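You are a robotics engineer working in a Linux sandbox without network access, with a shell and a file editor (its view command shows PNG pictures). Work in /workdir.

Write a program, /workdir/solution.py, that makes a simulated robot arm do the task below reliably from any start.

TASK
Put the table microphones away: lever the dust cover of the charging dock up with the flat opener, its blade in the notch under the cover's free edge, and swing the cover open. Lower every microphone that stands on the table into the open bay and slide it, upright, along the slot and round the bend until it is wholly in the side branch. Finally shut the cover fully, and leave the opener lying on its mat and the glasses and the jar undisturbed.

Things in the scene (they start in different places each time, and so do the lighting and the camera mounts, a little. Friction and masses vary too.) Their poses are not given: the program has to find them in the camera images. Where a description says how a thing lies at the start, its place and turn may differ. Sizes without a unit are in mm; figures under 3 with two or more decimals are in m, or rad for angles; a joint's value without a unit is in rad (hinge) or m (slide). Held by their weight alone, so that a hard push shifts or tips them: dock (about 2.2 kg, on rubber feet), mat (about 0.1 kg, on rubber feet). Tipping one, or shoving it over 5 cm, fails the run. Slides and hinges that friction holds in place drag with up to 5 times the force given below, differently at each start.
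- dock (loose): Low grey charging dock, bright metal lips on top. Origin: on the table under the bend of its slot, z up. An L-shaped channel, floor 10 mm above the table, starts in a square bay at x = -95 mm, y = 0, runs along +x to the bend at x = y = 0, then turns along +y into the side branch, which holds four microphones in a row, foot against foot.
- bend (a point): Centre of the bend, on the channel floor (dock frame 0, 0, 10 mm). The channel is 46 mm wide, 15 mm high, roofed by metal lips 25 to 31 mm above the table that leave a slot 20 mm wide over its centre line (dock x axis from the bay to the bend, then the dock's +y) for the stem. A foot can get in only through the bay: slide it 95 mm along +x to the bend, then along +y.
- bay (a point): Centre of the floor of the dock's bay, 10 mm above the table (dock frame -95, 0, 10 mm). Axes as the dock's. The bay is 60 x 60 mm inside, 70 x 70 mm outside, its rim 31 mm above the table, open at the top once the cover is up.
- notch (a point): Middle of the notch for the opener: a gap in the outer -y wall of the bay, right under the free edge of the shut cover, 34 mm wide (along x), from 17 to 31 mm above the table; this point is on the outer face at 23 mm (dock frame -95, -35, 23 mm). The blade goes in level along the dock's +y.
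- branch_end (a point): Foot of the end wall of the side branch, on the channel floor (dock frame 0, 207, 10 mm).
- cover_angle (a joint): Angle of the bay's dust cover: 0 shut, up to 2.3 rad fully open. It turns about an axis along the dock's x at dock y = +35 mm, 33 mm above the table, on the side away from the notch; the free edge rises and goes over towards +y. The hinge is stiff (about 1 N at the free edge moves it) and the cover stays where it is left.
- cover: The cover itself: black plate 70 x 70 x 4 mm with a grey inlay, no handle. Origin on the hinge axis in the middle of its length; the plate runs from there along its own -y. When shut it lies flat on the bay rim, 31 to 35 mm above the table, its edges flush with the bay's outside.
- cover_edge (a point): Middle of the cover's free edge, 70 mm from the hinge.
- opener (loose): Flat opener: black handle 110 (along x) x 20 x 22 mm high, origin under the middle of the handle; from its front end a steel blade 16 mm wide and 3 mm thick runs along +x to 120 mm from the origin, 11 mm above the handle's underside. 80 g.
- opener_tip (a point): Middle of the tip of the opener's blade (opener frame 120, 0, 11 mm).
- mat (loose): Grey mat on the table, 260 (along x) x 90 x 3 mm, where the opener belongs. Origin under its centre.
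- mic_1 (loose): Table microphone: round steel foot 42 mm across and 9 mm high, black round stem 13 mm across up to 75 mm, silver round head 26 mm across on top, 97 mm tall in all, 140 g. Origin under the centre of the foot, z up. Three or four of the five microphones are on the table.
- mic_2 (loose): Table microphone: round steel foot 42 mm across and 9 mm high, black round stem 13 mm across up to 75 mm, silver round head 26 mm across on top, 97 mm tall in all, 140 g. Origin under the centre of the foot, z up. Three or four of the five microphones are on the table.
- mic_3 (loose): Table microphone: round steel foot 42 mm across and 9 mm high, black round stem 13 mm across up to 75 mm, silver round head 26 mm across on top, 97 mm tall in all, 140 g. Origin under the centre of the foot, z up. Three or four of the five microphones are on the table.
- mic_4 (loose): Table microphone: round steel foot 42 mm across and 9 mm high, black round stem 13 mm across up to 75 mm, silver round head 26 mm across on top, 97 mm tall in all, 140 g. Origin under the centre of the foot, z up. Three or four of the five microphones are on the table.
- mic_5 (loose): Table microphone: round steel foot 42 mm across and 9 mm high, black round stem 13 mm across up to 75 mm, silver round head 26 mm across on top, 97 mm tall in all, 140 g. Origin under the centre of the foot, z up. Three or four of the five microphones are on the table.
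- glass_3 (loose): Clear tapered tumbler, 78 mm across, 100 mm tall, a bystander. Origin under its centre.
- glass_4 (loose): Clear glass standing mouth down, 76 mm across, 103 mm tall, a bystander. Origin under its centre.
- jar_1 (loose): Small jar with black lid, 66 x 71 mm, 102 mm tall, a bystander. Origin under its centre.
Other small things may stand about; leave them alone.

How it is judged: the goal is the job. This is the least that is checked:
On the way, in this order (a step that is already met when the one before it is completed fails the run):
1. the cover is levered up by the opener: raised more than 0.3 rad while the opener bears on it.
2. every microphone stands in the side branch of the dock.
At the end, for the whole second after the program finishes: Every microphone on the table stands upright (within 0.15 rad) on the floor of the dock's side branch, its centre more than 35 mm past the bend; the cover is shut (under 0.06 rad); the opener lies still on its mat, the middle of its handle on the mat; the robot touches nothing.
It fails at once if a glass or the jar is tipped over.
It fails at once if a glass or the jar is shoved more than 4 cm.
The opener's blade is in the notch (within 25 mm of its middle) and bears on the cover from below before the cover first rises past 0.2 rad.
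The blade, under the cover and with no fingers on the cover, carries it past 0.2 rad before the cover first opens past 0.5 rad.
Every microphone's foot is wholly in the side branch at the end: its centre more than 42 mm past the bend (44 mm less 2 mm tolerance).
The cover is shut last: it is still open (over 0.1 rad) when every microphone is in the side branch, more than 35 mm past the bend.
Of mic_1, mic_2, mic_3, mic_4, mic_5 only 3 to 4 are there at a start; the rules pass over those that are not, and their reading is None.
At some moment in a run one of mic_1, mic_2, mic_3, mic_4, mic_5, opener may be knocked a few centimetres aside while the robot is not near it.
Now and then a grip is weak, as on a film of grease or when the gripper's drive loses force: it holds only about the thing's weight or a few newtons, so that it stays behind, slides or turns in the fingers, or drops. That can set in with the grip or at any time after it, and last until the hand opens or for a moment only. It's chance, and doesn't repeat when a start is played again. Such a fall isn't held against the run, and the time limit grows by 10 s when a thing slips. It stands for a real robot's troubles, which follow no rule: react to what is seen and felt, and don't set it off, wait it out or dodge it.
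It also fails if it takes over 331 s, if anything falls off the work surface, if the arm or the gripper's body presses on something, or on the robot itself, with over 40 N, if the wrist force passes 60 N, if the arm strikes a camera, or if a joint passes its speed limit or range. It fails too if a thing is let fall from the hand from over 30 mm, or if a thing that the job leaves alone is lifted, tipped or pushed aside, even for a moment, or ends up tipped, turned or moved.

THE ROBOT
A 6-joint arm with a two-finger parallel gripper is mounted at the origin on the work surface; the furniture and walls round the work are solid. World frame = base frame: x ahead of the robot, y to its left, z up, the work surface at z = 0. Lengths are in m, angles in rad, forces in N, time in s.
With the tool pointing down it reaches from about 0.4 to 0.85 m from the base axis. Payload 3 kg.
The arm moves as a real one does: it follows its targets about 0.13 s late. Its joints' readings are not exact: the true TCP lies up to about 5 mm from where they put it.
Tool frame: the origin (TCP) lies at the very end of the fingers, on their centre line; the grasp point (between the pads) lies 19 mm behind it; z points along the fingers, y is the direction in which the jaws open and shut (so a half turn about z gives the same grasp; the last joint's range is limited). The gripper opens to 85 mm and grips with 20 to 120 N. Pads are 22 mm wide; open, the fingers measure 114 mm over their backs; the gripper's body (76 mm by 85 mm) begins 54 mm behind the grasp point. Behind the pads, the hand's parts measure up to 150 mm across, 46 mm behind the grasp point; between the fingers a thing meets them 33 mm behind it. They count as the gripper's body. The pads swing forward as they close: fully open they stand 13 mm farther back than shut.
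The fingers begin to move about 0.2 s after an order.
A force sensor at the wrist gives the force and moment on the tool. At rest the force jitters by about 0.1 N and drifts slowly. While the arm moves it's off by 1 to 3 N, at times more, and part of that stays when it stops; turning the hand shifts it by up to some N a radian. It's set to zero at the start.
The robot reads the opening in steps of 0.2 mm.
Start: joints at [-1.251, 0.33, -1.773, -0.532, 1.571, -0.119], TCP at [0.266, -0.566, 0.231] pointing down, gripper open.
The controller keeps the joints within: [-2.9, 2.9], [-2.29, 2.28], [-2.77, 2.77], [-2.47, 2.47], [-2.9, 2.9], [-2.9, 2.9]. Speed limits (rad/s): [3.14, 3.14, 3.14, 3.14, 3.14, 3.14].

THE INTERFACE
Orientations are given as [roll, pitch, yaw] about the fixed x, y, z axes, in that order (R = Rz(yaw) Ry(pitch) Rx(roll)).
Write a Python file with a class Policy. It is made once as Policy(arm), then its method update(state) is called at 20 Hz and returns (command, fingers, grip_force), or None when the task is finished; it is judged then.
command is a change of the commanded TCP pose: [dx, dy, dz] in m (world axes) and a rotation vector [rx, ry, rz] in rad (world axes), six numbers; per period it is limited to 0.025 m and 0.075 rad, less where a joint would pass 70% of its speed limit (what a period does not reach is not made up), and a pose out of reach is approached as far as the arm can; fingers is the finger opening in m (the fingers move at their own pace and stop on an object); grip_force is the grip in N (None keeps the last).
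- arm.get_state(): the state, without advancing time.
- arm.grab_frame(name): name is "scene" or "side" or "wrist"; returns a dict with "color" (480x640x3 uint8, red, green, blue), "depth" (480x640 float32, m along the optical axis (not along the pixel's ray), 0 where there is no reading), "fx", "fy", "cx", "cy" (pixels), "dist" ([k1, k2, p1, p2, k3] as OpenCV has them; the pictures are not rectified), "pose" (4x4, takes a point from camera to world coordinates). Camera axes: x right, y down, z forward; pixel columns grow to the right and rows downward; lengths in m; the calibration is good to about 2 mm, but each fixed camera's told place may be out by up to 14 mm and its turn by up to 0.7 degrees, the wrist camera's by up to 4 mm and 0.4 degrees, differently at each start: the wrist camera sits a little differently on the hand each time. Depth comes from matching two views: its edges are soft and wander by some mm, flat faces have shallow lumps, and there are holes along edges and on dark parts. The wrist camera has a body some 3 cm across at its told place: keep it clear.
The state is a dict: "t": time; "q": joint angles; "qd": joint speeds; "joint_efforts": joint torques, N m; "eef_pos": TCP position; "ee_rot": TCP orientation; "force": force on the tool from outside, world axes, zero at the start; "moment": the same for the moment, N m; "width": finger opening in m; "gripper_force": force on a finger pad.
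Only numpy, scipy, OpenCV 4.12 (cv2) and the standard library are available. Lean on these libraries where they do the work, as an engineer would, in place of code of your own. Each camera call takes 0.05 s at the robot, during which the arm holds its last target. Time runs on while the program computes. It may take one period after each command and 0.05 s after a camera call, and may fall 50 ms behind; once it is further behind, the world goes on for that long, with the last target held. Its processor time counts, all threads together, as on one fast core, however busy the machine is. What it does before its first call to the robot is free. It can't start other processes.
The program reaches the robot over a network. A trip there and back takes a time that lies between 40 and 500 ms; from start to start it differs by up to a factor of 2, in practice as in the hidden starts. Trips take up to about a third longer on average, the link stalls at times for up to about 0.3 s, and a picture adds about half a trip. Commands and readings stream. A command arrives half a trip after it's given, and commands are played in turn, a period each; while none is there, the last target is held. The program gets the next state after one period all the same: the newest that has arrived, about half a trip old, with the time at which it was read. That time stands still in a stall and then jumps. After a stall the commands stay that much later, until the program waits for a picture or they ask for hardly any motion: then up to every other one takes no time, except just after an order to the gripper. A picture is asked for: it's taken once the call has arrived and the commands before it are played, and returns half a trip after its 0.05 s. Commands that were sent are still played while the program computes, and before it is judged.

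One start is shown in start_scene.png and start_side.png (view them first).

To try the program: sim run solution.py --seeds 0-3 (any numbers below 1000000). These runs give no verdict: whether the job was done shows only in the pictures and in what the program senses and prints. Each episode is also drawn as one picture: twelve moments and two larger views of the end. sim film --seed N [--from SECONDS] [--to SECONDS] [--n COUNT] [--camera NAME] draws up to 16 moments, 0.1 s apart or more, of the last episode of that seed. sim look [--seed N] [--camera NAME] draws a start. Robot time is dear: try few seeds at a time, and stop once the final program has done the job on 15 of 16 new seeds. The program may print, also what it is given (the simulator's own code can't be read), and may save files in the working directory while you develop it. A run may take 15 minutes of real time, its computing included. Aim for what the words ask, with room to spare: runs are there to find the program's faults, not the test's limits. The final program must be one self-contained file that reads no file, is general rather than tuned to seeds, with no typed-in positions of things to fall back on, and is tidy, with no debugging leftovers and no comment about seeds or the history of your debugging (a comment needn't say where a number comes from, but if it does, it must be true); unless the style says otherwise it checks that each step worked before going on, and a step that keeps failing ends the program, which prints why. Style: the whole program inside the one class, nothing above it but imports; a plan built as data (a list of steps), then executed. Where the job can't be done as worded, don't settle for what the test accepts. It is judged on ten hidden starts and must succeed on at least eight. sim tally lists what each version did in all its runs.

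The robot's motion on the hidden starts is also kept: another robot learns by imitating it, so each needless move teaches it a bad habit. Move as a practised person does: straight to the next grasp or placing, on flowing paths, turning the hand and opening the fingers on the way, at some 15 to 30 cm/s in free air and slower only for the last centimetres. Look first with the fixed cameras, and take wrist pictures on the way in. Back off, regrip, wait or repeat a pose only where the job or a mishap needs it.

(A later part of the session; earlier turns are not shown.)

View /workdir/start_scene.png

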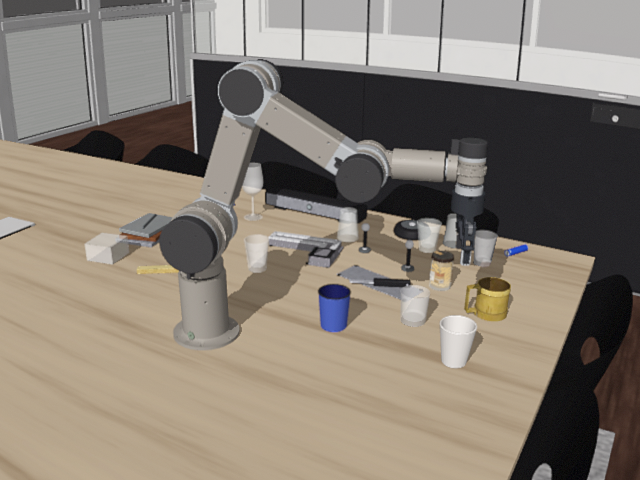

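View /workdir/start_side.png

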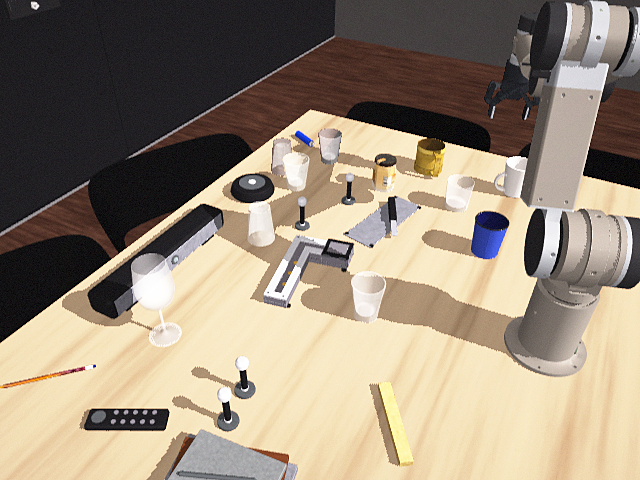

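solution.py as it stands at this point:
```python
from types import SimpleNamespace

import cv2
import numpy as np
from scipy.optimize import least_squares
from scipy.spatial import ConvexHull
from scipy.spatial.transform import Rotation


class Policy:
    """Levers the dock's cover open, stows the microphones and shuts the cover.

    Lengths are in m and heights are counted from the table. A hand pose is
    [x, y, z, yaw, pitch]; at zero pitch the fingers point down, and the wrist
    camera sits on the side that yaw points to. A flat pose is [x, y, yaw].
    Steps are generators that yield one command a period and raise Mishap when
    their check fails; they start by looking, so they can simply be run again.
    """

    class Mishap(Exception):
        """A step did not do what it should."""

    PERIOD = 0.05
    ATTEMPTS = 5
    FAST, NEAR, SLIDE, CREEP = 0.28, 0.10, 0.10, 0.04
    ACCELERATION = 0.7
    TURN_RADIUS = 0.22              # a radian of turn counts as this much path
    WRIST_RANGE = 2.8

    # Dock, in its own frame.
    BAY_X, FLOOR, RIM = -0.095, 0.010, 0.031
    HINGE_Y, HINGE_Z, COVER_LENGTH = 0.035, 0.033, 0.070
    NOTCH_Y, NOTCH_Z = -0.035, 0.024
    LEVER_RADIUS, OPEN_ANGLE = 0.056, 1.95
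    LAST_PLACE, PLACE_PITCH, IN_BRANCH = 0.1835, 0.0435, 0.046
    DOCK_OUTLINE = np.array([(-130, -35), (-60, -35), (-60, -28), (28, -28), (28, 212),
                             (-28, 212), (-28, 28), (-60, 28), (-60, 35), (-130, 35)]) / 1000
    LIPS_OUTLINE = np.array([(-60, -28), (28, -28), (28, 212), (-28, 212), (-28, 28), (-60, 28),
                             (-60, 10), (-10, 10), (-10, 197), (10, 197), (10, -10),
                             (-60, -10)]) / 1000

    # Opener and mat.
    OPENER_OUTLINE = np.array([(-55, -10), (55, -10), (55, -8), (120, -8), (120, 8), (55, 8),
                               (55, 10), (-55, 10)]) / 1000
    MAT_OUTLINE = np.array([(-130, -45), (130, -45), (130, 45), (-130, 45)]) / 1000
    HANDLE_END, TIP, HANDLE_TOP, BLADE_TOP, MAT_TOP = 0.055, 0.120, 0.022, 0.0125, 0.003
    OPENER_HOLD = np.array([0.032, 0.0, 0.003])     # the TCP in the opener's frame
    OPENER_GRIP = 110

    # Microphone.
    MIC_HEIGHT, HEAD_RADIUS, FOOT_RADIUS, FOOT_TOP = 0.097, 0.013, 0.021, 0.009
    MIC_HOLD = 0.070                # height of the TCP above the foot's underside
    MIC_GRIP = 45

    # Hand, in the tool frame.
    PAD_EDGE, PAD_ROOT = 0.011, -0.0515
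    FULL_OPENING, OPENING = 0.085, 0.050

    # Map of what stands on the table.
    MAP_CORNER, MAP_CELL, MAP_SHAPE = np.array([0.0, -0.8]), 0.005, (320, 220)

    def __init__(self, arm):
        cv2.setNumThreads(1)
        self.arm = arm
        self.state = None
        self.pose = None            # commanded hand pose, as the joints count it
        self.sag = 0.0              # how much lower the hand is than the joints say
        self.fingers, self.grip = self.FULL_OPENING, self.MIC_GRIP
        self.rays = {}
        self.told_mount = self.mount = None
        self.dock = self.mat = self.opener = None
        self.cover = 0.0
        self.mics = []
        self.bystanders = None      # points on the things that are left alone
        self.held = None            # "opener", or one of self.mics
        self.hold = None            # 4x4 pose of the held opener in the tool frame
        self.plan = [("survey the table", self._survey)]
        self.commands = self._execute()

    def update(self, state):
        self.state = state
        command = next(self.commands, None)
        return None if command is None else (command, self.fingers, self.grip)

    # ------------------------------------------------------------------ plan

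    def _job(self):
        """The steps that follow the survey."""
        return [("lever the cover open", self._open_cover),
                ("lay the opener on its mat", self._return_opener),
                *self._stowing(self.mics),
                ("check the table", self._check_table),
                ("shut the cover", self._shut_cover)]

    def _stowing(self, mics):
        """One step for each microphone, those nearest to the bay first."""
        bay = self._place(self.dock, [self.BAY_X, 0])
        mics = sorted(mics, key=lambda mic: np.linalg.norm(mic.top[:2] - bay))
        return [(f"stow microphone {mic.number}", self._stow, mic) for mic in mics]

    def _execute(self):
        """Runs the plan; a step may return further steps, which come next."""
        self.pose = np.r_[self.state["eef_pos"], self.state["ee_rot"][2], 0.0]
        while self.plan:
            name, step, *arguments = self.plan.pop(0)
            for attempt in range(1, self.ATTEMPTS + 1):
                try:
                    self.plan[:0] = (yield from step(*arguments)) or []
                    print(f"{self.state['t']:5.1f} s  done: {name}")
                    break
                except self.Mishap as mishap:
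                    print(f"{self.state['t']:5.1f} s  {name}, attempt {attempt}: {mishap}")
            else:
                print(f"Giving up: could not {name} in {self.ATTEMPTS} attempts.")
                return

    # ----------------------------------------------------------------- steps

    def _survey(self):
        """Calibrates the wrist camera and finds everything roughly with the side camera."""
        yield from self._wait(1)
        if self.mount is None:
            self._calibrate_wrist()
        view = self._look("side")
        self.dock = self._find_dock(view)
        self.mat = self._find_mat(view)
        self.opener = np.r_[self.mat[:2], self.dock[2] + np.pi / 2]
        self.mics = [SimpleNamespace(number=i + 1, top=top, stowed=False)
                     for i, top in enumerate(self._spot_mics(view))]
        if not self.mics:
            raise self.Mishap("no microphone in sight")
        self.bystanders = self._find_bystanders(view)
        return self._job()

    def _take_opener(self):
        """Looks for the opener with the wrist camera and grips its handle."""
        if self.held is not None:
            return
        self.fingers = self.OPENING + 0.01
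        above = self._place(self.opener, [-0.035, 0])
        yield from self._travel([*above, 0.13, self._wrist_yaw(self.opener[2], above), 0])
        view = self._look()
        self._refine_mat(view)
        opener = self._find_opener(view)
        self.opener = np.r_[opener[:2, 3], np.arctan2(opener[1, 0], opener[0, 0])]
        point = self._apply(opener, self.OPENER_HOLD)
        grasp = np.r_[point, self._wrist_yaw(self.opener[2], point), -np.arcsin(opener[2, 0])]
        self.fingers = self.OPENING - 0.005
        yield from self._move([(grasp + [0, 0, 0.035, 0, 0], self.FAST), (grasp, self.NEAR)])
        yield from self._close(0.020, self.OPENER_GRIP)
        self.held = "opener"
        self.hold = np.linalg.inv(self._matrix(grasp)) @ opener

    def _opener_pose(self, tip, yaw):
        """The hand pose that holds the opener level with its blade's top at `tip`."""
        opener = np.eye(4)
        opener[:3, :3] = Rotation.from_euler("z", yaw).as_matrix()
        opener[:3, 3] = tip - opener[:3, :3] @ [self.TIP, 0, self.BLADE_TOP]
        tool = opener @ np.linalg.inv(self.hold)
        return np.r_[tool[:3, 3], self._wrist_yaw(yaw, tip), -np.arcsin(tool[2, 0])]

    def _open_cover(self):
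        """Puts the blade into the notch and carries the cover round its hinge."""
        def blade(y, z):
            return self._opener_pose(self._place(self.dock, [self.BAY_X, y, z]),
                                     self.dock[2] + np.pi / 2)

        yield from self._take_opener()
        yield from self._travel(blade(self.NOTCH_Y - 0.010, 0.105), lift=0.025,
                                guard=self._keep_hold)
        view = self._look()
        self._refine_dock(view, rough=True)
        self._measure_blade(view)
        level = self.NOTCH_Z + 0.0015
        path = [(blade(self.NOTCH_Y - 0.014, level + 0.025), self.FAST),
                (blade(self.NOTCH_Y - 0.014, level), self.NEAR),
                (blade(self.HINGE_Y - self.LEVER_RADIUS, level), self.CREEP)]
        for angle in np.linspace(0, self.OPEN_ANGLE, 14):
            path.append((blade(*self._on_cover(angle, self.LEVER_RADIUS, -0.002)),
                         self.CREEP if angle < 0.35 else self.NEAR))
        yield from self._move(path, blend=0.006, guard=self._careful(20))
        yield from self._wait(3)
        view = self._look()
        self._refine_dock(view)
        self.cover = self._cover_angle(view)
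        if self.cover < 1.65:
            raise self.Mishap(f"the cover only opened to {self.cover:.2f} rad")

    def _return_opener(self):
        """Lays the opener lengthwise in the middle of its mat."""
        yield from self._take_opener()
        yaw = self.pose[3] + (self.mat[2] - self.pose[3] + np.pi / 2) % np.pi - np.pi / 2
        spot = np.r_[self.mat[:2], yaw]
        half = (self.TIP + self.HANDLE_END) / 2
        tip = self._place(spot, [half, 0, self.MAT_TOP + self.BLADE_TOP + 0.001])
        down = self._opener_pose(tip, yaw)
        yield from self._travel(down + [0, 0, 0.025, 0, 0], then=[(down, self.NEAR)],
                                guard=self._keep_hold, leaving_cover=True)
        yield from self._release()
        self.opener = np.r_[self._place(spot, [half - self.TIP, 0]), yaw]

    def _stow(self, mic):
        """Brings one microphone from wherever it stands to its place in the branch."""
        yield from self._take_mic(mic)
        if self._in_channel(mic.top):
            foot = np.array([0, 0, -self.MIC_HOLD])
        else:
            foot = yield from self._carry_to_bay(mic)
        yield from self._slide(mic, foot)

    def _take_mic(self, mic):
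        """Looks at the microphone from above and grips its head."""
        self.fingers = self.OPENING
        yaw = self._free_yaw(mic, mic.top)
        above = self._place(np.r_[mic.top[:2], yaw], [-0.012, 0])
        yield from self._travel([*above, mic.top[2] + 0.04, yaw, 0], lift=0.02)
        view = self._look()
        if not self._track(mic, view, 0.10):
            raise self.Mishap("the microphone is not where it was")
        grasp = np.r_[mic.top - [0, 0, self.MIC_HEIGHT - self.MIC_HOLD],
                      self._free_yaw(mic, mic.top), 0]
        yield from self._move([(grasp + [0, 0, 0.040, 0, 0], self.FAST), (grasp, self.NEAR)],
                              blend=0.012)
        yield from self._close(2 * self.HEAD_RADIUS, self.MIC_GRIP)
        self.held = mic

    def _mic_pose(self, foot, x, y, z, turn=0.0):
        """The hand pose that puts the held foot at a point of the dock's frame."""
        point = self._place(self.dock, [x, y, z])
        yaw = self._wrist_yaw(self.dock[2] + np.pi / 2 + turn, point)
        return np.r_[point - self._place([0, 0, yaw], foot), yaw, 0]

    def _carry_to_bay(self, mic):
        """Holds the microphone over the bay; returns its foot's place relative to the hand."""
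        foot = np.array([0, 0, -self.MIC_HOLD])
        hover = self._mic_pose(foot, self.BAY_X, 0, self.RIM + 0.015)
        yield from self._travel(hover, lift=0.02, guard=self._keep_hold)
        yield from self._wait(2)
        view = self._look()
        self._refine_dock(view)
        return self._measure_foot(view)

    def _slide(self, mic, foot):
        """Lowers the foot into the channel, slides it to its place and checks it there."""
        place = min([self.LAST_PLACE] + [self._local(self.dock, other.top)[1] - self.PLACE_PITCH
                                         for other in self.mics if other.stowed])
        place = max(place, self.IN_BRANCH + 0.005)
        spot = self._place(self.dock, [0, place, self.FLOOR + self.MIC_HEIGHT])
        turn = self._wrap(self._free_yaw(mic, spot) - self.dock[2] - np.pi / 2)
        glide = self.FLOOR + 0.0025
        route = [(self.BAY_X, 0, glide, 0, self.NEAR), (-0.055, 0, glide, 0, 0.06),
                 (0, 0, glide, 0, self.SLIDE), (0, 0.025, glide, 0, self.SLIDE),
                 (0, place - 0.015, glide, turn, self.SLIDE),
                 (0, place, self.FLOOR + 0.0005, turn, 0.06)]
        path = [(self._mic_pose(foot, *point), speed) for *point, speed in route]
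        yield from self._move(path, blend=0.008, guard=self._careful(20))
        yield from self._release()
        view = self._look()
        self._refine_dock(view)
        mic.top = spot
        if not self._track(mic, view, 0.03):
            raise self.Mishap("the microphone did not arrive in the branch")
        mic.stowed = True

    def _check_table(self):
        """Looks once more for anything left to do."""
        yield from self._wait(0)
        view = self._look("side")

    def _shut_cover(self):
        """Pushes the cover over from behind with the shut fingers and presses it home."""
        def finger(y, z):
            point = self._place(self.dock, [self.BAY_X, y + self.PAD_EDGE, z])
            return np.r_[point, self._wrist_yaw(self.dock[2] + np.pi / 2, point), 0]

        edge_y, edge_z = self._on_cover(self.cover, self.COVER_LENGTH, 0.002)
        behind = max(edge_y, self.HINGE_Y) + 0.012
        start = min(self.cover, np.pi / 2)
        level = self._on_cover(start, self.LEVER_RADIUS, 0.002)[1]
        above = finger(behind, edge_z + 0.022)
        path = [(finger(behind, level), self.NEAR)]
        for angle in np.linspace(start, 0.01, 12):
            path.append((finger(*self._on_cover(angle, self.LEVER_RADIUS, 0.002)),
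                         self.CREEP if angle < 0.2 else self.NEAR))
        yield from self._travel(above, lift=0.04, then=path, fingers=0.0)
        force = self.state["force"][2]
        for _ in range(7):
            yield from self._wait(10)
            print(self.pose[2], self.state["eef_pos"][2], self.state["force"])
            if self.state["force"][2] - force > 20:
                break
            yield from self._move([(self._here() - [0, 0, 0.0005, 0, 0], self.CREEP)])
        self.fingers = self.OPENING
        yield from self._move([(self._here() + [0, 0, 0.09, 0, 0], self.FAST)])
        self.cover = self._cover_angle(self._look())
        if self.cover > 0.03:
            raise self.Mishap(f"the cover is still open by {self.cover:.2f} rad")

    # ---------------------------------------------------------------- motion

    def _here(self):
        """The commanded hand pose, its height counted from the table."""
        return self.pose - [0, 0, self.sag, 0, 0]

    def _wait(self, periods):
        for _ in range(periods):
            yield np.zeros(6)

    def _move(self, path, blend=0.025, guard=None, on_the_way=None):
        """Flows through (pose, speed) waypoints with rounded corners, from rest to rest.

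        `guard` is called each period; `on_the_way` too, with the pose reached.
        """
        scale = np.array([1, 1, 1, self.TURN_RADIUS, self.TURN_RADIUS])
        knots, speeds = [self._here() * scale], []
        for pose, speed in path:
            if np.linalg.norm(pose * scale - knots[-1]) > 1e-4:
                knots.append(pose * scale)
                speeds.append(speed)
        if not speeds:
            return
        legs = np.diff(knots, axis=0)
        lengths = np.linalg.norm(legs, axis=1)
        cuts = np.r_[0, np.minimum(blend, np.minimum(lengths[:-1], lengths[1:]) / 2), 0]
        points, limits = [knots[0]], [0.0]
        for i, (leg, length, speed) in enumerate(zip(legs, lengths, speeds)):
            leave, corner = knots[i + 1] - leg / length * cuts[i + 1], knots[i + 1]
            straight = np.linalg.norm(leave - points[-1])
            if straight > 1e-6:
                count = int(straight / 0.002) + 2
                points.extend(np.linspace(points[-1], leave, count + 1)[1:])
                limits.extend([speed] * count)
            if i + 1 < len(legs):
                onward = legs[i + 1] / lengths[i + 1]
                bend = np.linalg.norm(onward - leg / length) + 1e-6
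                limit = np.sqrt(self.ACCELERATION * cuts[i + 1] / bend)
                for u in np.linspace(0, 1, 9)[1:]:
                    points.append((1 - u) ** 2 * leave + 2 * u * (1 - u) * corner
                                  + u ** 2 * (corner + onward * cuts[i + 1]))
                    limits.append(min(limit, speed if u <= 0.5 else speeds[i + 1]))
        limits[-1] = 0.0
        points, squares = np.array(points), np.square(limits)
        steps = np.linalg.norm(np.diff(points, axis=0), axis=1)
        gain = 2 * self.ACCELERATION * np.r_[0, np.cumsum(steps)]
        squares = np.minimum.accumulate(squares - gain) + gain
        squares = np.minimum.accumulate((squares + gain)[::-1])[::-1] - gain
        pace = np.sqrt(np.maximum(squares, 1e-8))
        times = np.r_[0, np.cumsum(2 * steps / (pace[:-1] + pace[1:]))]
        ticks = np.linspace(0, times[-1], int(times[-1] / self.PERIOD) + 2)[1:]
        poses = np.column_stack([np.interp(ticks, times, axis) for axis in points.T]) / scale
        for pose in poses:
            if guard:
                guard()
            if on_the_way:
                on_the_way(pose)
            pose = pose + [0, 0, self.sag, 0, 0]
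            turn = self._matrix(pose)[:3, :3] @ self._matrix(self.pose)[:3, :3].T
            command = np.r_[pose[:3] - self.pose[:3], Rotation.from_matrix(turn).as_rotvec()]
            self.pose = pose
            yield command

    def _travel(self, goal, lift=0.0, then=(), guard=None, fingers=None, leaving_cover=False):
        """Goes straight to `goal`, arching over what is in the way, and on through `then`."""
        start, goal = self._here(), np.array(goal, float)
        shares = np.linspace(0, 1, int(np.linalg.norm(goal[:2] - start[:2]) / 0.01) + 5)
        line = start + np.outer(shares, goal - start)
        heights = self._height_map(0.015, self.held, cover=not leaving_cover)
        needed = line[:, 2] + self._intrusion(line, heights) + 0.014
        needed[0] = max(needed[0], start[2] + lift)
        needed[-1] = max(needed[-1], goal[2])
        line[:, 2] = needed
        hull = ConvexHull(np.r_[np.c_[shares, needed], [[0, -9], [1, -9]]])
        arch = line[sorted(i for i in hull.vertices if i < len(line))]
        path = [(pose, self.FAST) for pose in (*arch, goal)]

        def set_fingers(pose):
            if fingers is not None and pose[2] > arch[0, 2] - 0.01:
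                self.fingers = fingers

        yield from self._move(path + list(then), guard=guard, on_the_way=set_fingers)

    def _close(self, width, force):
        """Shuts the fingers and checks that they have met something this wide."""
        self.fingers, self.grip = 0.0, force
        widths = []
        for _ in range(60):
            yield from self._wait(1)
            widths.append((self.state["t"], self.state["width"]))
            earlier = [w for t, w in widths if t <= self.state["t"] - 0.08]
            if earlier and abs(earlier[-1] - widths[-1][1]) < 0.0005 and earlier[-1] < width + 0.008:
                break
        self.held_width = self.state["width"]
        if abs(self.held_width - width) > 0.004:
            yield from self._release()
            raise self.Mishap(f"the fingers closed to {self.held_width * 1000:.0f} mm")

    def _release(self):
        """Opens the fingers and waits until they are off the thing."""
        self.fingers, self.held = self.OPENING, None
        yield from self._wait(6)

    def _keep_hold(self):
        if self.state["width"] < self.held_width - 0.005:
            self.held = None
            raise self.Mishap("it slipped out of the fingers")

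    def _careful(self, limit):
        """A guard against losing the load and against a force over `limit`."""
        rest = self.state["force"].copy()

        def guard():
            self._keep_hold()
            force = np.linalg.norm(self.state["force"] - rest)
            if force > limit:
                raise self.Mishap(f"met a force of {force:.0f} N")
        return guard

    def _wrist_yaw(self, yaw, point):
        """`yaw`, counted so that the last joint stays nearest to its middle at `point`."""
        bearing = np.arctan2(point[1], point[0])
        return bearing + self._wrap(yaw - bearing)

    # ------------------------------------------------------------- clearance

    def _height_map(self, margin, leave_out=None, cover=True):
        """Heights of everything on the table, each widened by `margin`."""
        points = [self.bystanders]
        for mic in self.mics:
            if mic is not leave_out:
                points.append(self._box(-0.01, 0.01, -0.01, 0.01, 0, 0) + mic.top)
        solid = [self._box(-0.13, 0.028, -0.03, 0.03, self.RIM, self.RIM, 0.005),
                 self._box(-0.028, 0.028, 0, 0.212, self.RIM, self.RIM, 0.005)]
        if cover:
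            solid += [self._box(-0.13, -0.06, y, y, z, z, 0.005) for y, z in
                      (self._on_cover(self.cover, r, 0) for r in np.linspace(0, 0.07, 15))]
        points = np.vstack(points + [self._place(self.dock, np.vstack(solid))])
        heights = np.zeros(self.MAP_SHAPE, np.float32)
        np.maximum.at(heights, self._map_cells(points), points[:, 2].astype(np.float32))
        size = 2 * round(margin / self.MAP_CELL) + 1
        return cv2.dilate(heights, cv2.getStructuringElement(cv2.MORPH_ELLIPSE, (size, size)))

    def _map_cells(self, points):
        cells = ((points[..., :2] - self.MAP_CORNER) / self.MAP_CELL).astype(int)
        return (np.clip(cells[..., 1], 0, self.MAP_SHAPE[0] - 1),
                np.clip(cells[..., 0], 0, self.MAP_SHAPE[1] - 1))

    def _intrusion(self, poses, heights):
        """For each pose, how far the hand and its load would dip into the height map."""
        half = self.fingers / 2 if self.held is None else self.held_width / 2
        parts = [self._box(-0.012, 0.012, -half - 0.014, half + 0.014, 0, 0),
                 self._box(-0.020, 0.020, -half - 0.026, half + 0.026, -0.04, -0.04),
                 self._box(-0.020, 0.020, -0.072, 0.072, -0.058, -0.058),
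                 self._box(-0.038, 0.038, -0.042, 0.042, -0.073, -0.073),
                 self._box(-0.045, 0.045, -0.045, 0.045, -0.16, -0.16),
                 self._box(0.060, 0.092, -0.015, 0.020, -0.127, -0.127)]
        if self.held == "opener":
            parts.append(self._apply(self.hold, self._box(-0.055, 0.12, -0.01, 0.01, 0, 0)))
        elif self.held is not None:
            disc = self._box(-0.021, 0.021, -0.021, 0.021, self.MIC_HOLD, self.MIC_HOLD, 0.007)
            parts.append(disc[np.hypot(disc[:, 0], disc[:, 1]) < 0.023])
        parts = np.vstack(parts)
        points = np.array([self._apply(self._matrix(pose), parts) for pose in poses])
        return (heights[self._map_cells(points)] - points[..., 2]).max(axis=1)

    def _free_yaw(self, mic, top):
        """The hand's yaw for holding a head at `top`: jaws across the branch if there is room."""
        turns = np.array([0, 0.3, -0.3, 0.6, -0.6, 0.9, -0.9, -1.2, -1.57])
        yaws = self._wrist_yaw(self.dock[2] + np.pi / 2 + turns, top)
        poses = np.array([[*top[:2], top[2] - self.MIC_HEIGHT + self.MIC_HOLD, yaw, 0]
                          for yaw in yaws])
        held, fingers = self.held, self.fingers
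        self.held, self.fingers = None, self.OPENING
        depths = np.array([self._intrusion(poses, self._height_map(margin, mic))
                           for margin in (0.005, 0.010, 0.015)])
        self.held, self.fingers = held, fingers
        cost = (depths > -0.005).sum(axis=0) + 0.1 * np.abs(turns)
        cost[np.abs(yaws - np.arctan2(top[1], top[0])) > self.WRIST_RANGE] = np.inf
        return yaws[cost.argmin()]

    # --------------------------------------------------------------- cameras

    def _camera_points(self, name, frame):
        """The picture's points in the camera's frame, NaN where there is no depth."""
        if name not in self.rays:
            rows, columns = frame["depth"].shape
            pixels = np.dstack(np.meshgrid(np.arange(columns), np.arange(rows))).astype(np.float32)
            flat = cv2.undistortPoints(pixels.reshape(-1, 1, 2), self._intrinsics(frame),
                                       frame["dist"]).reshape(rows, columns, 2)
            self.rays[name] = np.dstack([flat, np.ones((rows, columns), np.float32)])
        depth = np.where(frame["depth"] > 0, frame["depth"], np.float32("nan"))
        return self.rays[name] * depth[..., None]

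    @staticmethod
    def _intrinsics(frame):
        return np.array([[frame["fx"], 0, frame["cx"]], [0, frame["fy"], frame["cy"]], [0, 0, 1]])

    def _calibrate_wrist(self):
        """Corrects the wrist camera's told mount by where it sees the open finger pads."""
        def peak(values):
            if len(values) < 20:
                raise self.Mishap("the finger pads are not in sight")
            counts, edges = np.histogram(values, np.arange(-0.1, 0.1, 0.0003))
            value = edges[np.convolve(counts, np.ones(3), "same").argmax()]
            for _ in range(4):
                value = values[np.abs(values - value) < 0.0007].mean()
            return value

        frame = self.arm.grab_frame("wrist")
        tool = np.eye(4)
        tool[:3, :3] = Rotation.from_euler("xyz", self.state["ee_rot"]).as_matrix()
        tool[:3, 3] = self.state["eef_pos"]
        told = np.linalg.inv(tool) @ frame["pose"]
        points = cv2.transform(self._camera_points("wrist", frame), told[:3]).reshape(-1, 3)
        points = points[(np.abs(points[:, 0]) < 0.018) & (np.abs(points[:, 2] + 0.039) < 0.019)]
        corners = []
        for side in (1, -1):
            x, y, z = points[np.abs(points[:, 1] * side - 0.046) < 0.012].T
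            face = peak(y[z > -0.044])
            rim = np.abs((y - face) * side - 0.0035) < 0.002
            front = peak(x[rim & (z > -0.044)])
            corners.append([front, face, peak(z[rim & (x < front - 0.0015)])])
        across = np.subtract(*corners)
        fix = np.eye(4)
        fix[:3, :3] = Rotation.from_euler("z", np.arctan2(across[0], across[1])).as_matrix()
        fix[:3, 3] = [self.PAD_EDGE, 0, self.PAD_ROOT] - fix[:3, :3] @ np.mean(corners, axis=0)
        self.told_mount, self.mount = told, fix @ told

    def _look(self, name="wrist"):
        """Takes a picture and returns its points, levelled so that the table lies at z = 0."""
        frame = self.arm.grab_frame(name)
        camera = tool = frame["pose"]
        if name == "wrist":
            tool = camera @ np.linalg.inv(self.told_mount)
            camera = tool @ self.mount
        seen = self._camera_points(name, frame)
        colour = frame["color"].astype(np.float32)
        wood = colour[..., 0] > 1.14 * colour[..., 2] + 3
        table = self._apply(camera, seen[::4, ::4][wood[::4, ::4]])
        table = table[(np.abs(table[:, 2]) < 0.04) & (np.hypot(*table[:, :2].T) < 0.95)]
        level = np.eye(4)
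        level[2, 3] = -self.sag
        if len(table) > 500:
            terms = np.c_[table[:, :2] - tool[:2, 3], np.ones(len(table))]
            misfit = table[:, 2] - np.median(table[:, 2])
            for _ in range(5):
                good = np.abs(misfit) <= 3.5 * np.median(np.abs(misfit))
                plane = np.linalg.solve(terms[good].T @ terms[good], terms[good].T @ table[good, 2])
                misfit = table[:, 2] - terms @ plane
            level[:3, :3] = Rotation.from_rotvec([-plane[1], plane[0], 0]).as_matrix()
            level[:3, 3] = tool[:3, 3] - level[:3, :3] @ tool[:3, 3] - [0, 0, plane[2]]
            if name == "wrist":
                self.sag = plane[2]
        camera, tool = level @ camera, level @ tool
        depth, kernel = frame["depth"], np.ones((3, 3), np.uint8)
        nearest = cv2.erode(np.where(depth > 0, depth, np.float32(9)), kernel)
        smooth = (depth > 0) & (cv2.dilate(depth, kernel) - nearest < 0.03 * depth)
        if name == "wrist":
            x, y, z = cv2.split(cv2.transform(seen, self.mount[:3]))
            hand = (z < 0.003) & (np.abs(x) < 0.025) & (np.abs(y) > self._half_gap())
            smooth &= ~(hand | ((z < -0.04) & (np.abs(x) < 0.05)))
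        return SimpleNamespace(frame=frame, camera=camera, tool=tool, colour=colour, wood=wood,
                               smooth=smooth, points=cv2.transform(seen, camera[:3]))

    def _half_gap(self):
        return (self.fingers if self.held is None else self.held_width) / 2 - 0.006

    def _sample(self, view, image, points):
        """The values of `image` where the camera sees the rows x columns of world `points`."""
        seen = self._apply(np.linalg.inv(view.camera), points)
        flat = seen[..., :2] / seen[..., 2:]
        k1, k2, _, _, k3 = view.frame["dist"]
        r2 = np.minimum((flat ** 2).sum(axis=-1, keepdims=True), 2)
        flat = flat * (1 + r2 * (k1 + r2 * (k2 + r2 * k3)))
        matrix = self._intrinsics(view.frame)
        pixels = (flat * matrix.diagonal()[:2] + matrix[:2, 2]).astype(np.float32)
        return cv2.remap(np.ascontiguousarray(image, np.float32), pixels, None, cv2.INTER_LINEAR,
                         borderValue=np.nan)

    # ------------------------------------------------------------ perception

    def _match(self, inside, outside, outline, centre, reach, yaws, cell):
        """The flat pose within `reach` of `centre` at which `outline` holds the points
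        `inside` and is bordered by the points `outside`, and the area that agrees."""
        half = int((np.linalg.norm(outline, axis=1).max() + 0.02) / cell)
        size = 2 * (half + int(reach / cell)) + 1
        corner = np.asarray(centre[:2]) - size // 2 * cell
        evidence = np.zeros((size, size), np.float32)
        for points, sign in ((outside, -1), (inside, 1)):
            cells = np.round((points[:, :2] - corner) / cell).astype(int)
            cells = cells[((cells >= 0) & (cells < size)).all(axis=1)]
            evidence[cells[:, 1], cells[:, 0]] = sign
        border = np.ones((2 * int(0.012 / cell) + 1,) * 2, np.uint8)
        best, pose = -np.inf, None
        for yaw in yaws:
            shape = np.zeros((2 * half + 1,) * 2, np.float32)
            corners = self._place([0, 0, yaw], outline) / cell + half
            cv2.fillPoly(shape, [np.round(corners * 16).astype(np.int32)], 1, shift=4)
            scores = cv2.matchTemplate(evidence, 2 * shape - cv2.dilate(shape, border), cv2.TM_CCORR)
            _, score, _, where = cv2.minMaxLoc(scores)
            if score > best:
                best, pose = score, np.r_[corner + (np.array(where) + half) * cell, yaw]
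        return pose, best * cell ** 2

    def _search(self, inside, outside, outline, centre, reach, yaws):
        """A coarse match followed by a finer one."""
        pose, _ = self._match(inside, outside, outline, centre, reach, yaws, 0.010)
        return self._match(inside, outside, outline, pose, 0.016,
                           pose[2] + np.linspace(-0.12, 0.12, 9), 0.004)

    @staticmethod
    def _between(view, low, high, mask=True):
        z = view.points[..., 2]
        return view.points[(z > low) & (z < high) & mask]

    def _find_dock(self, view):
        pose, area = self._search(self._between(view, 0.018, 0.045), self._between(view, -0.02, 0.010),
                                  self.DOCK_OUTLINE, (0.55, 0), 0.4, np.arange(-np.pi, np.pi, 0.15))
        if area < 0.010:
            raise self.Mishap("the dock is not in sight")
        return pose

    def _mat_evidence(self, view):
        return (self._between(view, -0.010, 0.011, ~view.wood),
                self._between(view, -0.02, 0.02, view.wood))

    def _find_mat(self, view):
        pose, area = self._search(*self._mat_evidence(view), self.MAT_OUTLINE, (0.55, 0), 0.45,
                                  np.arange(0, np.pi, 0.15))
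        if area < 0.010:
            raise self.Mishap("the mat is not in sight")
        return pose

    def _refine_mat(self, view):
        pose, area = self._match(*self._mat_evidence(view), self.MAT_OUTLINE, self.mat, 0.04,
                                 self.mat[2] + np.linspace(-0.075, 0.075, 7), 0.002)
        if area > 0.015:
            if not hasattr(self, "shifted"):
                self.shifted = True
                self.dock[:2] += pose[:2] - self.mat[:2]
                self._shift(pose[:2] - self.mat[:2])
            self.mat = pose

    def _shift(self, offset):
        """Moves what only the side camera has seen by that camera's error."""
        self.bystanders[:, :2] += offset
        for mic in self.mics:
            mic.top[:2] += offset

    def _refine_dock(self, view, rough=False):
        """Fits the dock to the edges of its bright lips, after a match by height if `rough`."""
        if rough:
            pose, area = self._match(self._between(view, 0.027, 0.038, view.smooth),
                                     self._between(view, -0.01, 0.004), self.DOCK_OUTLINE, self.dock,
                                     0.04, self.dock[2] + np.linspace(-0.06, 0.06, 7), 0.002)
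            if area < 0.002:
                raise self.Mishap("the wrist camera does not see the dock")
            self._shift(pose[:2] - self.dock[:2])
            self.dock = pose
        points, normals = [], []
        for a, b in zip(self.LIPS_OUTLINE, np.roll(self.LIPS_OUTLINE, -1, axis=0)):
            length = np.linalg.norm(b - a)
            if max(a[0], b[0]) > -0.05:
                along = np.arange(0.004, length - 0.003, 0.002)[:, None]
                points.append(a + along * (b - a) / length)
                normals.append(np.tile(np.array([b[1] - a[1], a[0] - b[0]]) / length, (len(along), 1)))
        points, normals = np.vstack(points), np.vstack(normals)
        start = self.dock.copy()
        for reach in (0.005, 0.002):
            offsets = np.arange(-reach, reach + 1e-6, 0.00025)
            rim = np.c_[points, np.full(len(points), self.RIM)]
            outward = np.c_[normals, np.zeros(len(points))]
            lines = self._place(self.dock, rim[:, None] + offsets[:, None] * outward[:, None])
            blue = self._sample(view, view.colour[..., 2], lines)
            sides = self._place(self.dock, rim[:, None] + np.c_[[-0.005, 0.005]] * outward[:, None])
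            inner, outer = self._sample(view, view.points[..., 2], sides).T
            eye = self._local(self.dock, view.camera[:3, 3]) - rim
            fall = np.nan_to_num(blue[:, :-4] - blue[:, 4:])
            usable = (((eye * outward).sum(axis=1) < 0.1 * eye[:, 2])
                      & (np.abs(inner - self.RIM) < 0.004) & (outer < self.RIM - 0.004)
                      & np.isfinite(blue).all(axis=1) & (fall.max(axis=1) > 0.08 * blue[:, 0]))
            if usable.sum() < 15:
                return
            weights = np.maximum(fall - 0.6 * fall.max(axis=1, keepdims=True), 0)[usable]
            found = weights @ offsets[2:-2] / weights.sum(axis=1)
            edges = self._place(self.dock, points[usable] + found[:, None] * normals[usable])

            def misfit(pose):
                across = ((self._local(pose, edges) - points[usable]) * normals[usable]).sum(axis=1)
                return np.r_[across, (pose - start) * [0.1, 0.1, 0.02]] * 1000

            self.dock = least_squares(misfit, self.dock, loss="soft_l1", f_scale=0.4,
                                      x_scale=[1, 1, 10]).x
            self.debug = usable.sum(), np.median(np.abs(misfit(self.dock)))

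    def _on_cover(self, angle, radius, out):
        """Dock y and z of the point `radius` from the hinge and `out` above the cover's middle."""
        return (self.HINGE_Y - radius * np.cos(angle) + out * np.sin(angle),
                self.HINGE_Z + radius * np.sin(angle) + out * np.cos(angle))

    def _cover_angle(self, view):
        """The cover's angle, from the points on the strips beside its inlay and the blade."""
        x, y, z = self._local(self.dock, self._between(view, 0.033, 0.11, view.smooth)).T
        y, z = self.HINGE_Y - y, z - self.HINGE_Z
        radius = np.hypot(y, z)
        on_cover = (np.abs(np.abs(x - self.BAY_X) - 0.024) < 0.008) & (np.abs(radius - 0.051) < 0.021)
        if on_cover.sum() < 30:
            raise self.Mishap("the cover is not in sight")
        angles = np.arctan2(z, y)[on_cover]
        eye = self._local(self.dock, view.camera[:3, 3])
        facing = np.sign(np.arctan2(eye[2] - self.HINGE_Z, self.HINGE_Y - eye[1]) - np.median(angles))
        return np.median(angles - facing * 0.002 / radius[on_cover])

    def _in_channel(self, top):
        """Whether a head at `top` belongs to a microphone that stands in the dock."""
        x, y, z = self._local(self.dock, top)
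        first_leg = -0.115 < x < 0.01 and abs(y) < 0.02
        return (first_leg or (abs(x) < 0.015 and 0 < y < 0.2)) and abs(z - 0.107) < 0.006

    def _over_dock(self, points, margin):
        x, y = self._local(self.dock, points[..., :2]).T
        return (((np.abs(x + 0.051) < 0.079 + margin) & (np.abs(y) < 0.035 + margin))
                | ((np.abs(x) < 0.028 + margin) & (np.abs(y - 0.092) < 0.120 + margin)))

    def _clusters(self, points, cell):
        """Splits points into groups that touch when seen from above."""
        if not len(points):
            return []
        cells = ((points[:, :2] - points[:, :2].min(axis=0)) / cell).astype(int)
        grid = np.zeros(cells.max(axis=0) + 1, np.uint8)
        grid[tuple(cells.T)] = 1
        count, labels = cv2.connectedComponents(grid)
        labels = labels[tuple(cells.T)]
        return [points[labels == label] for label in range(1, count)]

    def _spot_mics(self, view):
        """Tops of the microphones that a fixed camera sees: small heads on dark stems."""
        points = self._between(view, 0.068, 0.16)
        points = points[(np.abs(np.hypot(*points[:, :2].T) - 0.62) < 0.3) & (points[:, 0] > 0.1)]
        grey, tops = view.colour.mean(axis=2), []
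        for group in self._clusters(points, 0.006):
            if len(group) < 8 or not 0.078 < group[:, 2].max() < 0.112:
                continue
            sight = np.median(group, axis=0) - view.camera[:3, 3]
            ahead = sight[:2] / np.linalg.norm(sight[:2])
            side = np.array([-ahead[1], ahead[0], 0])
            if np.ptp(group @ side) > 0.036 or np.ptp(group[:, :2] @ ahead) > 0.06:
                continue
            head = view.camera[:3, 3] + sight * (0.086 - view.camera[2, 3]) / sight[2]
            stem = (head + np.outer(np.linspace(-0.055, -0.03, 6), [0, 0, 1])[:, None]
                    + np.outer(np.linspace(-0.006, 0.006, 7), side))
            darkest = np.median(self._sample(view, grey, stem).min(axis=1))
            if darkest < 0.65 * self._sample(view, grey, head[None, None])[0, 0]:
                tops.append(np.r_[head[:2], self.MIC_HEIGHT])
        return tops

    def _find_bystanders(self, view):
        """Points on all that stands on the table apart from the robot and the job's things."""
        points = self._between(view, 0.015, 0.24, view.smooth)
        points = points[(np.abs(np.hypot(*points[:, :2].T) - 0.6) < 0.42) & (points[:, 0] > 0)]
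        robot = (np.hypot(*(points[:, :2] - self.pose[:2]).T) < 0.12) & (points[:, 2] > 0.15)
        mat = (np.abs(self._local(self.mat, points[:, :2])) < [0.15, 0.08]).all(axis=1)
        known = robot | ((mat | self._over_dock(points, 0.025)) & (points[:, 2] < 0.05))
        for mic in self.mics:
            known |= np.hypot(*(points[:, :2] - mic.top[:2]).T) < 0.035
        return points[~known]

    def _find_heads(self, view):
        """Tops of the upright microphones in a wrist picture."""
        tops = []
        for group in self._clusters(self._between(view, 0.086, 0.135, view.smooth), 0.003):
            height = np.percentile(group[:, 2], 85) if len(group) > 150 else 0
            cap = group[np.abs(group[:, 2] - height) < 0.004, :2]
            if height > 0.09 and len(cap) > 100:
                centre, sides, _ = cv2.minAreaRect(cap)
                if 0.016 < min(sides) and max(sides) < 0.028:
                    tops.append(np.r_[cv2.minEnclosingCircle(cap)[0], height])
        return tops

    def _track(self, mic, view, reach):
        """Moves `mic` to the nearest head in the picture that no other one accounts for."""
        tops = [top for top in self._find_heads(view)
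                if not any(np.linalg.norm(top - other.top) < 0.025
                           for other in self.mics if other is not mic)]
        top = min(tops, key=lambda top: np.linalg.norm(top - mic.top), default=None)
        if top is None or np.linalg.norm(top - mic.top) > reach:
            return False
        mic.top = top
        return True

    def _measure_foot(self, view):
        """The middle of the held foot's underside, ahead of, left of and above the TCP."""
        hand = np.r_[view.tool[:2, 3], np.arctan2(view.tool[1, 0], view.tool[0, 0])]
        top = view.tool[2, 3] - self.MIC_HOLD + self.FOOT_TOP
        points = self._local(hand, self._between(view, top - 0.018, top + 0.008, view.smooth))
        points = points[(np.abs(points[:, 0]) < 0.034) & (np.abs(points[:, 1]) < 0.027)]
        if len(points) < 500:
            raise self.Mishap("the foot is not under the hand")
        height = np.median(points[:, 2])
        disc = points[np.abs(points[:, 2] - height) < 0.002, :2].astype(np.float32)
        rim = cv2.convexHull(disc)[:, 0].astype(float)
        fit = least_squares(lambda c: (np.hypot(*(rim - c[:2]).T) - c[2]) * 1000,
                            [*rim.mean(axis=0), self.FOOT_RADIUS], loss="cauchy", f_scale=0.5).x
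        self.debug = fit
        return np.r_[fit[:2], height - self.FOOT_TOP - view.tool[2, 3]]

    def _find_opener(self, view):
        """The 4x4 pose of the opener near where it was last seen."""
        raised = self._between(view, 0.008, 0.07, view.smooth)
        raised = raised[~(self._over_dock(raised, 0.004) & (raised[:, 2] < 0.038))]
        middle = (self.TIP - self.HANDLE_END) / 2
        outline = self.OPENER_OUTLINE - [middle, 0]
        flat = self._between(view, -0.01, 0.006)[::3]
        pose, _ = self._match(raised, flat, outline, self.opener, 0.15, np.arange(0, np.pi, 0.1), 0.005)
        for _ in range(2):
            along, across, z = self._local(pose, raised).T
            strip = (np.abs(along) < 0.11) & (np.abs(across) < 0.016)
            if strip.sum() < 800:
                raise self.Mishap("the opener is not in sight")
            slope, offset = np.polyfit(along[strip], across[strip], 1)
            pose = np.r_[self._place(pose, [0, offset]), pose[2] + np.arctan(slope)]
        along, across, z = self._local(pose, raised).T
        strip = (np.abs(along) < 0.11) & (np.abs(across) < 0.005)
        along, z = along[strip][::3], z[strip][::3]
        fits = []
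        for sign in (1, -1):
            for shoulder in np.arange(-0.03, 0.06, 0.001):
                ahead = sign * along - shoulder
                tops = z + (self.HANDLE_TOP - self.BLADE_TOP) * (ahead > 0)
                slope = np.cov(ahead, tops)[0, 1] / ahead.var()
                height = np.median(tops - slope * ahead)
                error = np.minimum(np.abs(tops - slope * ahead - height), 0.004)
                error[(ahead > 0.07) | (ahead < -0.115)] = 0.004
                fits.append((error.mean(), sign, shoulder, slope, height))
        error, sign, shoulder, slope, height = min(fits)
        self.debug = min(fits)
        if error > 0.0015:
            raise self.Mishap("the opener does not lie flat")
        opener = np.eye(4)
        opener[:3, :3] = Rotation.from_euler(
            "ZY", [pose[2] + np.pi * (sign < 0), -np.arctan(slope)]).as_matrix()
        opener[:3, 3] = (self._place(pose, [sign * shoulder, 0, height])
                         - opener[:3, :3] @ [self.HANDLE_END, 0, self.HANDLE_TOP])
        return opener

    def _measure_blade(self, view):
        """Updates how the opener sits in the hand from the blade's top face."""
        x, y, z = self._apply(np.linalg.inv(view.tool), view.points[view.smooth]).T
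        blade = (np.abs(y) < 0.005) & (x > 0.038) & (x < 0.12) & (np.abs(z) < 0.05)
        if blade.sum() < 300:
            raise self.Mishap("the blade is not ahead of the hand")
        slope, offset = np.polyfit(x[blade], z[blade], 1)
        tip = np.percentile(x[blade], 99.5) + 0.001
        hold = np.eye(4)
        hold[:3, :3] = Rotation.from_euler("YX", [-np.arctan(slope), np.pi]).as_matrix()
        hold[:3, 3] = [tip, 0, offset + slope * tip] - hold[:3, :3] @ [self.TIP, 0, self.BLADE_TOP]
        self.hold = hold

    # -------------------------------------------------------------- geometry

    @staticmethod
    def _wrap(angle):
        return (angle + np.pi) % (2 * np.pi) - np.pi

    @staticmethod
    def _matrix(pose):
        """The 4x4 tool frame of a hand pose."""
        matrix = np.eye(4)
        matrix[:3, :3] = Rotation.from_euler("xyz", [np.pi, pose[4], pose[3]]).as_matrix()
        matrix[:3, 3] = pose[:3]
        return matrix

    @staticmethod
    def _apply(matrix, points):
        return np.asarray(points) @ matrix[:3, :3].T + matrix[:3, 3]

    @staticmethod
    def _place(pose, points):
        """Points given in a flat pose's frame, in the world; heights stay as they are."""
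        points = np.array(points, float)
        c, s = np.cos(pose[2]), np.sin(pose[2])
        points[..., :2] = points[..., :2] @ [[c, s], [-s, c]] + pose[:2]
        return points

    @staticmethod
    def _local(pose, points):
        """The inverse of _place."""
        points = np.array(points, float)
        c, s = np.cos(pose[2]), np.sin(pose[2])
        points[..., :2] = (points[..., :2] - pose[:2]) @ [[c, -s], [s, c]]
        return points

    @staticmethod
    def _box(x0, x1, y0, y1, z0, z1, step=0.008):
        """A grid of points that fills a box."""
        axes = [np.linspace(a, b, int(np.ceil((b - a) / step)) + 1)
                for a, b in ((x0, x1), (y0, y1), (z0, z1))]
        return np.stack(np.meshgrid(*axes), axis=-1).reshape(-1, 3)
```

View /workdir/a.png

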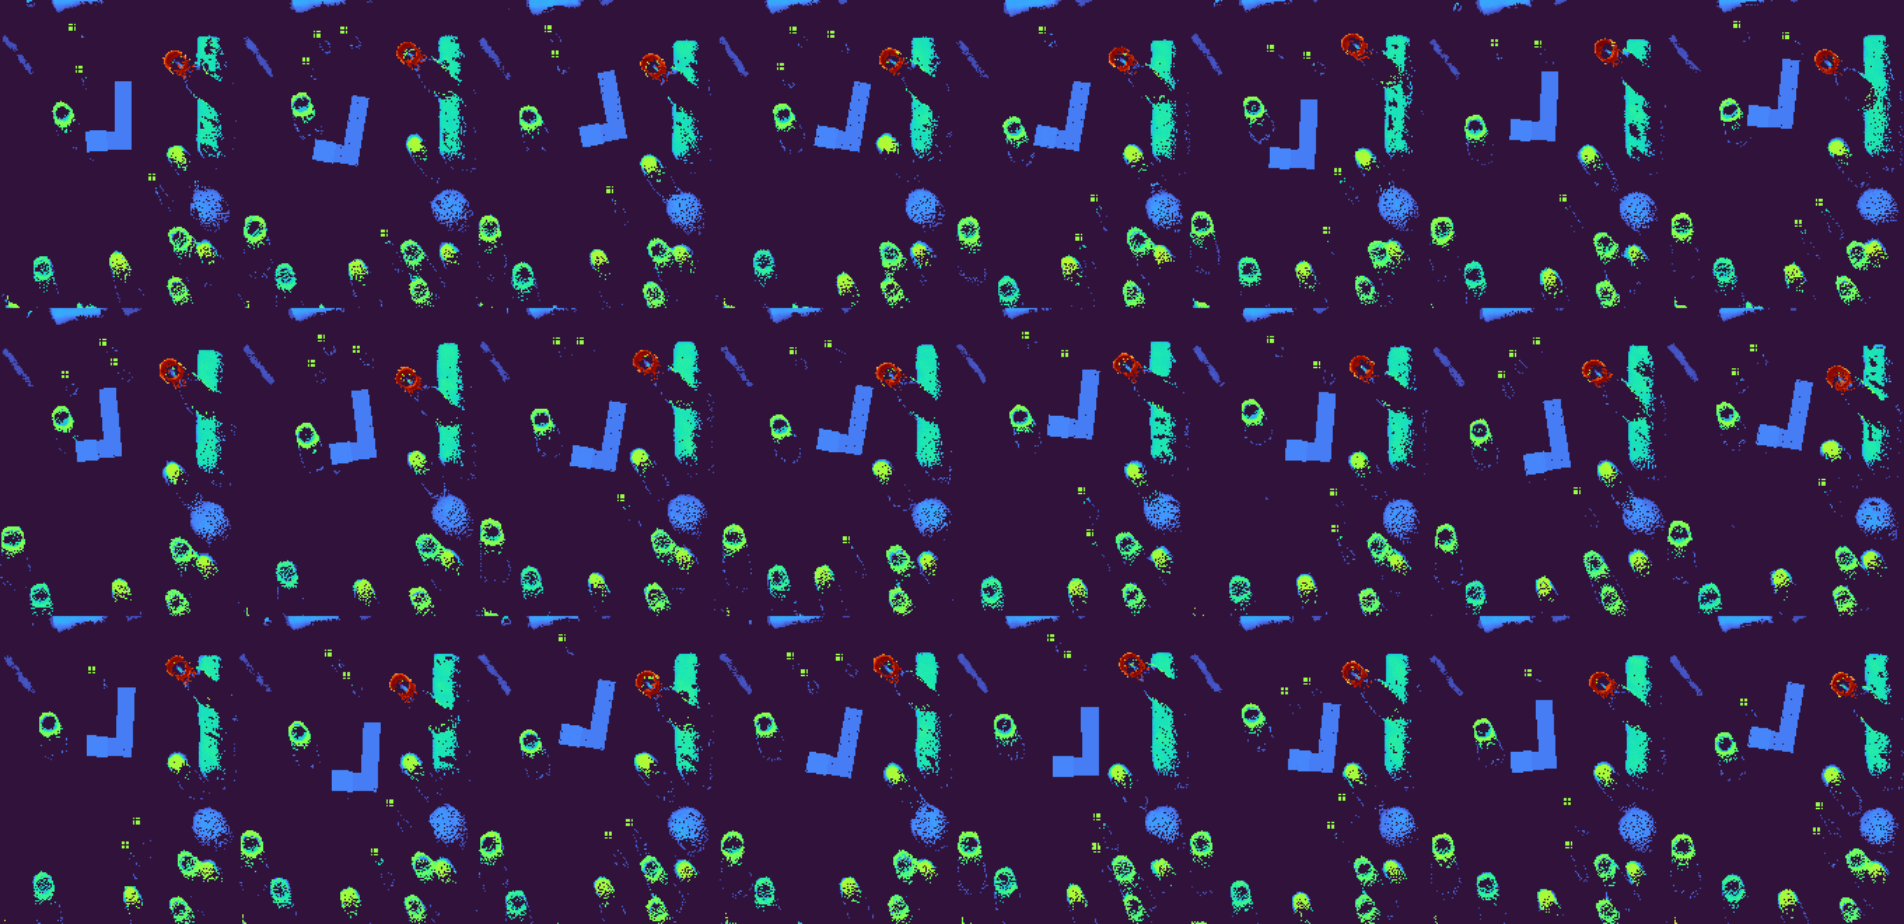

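```bash
cd /workdir; python3 - <<'E'
s=open('solution.py').read()
s=s.replace("""            if darkest < 0.65 * self._sample(view, grey, head[None, None])[0, 0]:
""","""            if (darkest < 0.65 * self._sample(view, grey, head[None, None])[0, 0]
                    and all(np.linalg.norm(top[:2] - head[:2]) > 0.04 for top in tops)):
""").replace("for group in self._clusters(points, 0.006):","for group in sorted(self._clusters(points, 0.006), key=len, reverse=True):")
open('solution.py','w').write(s)
E
cat > wrap.txt <<'E'

import pickle, os, time, traceback
Base = Policy
class Policy(Base):
    def __init__(s, arm):
        np.set_printoptions(precision=4, suppress=True, linewidth=200)
        s.log=[]; s.frames=[]; s.marks=[]
        class A:
            def grab_frame(_, n):
                f=arm.grab_frame(n)
                s.frames.append(dict(f,name=n,t=s.state['t'],ctx=dict(dock=s.dock if s.dock is None else s.dock.copy(),mat=s.mat,opener=s.opener,fingers=s.fingers,sag=s.sag,held=s.held,held_width=getattr(s,'held_width',0),pose=s.pose.copy(),cover=s.cover)))
                return f
        super().__init__(A())
    def update(s, st):
        try: r=super().update(st)
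        except Exception:
            traceback.print_exc(file=__import__('sys').stdout); r=None
        s.log.append((st,s.pose.copy(),s.fingers,s.sag,None if s.dock is None else s.dock.copy()))
        if r is None:
            fn='/workdir/data/r_%d.pkl'%os.getpid(); print(fn)
            pickle.dump((s.log,s.frames),open(fn,'wb'))
        return r
    def _refine_dock(s,v,rough=False):
        d=s.dock.copy(); super()._refine_dock(v,rough); print('   dock d',((s.dock-d)*1000).round(1),getattr(s,'debug',None),'sag',round(s.sag*1000,1))
    def _measure_foot(s,*a):
        r=super()._measure_foot(*a); print('   foot',r); return r
    def _measure_blade(s,v):
        h=s.hold; super()._measure_blade(v); print('   hold',h[:3,3],s.hold[:3,3],s.hold[2,0].round(3))
    def _cover_angle(s,v):
        r=super()._cover_angle(v); print('   cover',round(r,3)); return r
    def _track(s,m,v,r,*a):
        t=m.top.copy(); ok=super()._track(m,v,r,*a); print('   track',ok,((m.top-t)*1000).round(1),(s._local(s.dock,m.top)*1000).round(1)); return ok
E
cat > go.sh <<'E'
cat solution.py wrap.txt $2 > dev.py; sim run dev.py --seeds $1 2>&1
E
bash go.sh 0
```

```text
seed 0: ran (48.37 s, 0.07 s of it while the program computed)
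  peaks (forces smoothed over 0.04 s; joint_speed as a share of its limit): {'wrist_N': 42.19, 'joint_speed': 0.33}
  printed:
      0.0 s  done: survey the table
       dock d [ -2.2   5.9 -23.2] (np.int64(31), np.float64(0.033532008273925995)) sag -0.9
       hold [-0.032 -0.     0.003] [-0.0269  0.      0.0032] 0.004
       dock d [-0.5 -0.1  1.3] (np.int64(171), np.float64(0.030279995065104343)) sag -0.8
       cover 1.84
     10.2 s  done: lever the cover open
     12.4 s  done: lay the opener on its mat
       track True [2.8 1.8 0.3] [-298.   217.    97.3]
       dock d [-0.3 -0.3 -1. ] (np.int64(206), np.float64(0.055335024210153086)) sag -1.0
       foot [-0.0005  0.0003 -0.0709]
       dock d [-0.3  0.2 -0. ] (np.int64(108), np.float64(0.17753123724788614)) sag -1.0
       track True [-0.5  2.1  0.5] [ -0.5 185.3 107.5]
     23.4 s  done: stow microphone 3
       track True [1.2 3.7 0.2] [-141.8  364.4   97.2]
       dock d [ 0.4 -0.1  0.3] (np.int64(204), np.float64(0.049342479594354643)) sag -1.0
       foot [-0.0004  0.0004 -0.0713]
       dock d [-0.2 -0.2  0.1] (np.int64(164), np.float64(0.23049471388398093)) sag -0.9
       track False [0. 0. 0.] [  0.2 142.  107. ]
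     33.5 s  stow microphone 2, attempt 1: the microphone did not arrive in the branch
       track True [-0.5 -0.6  0.7] [ -0.1 141.3 107.7]
     36.4 s  stow microphone 2, attempt 2: met a force of 29 N
       track True [-7.1 -5.  -0. ] [ -6.1 135.1 107.6]
     39.0 s  stow microphone 2, attempt 3: met a force of 30 N
       track True [-6.9 -5.9 -0.1] [-11.7 128.  107.6]
     41.6 s  stow microphone 2, attempt 4: met a force of 30 N
       track True [-7.  -5.5  0. ] [-17.6 121.2 107.6]
       dock d [0. 0. 0.] (np.int64(164), np.float64(0.23049471388398093)) sag -1.1
       foot [-0.0015 -0.0022 -0.0673]
     47.0 s  stow microphone 2, attempt 5: met a force of 47 N
    Giving up: could not stow microphone 2 in 5 attempts.
    /workdir/data/r_1468.pkl
seed 0 drawn, picture: /workdir/pics/film_27_0.png
1 run
```

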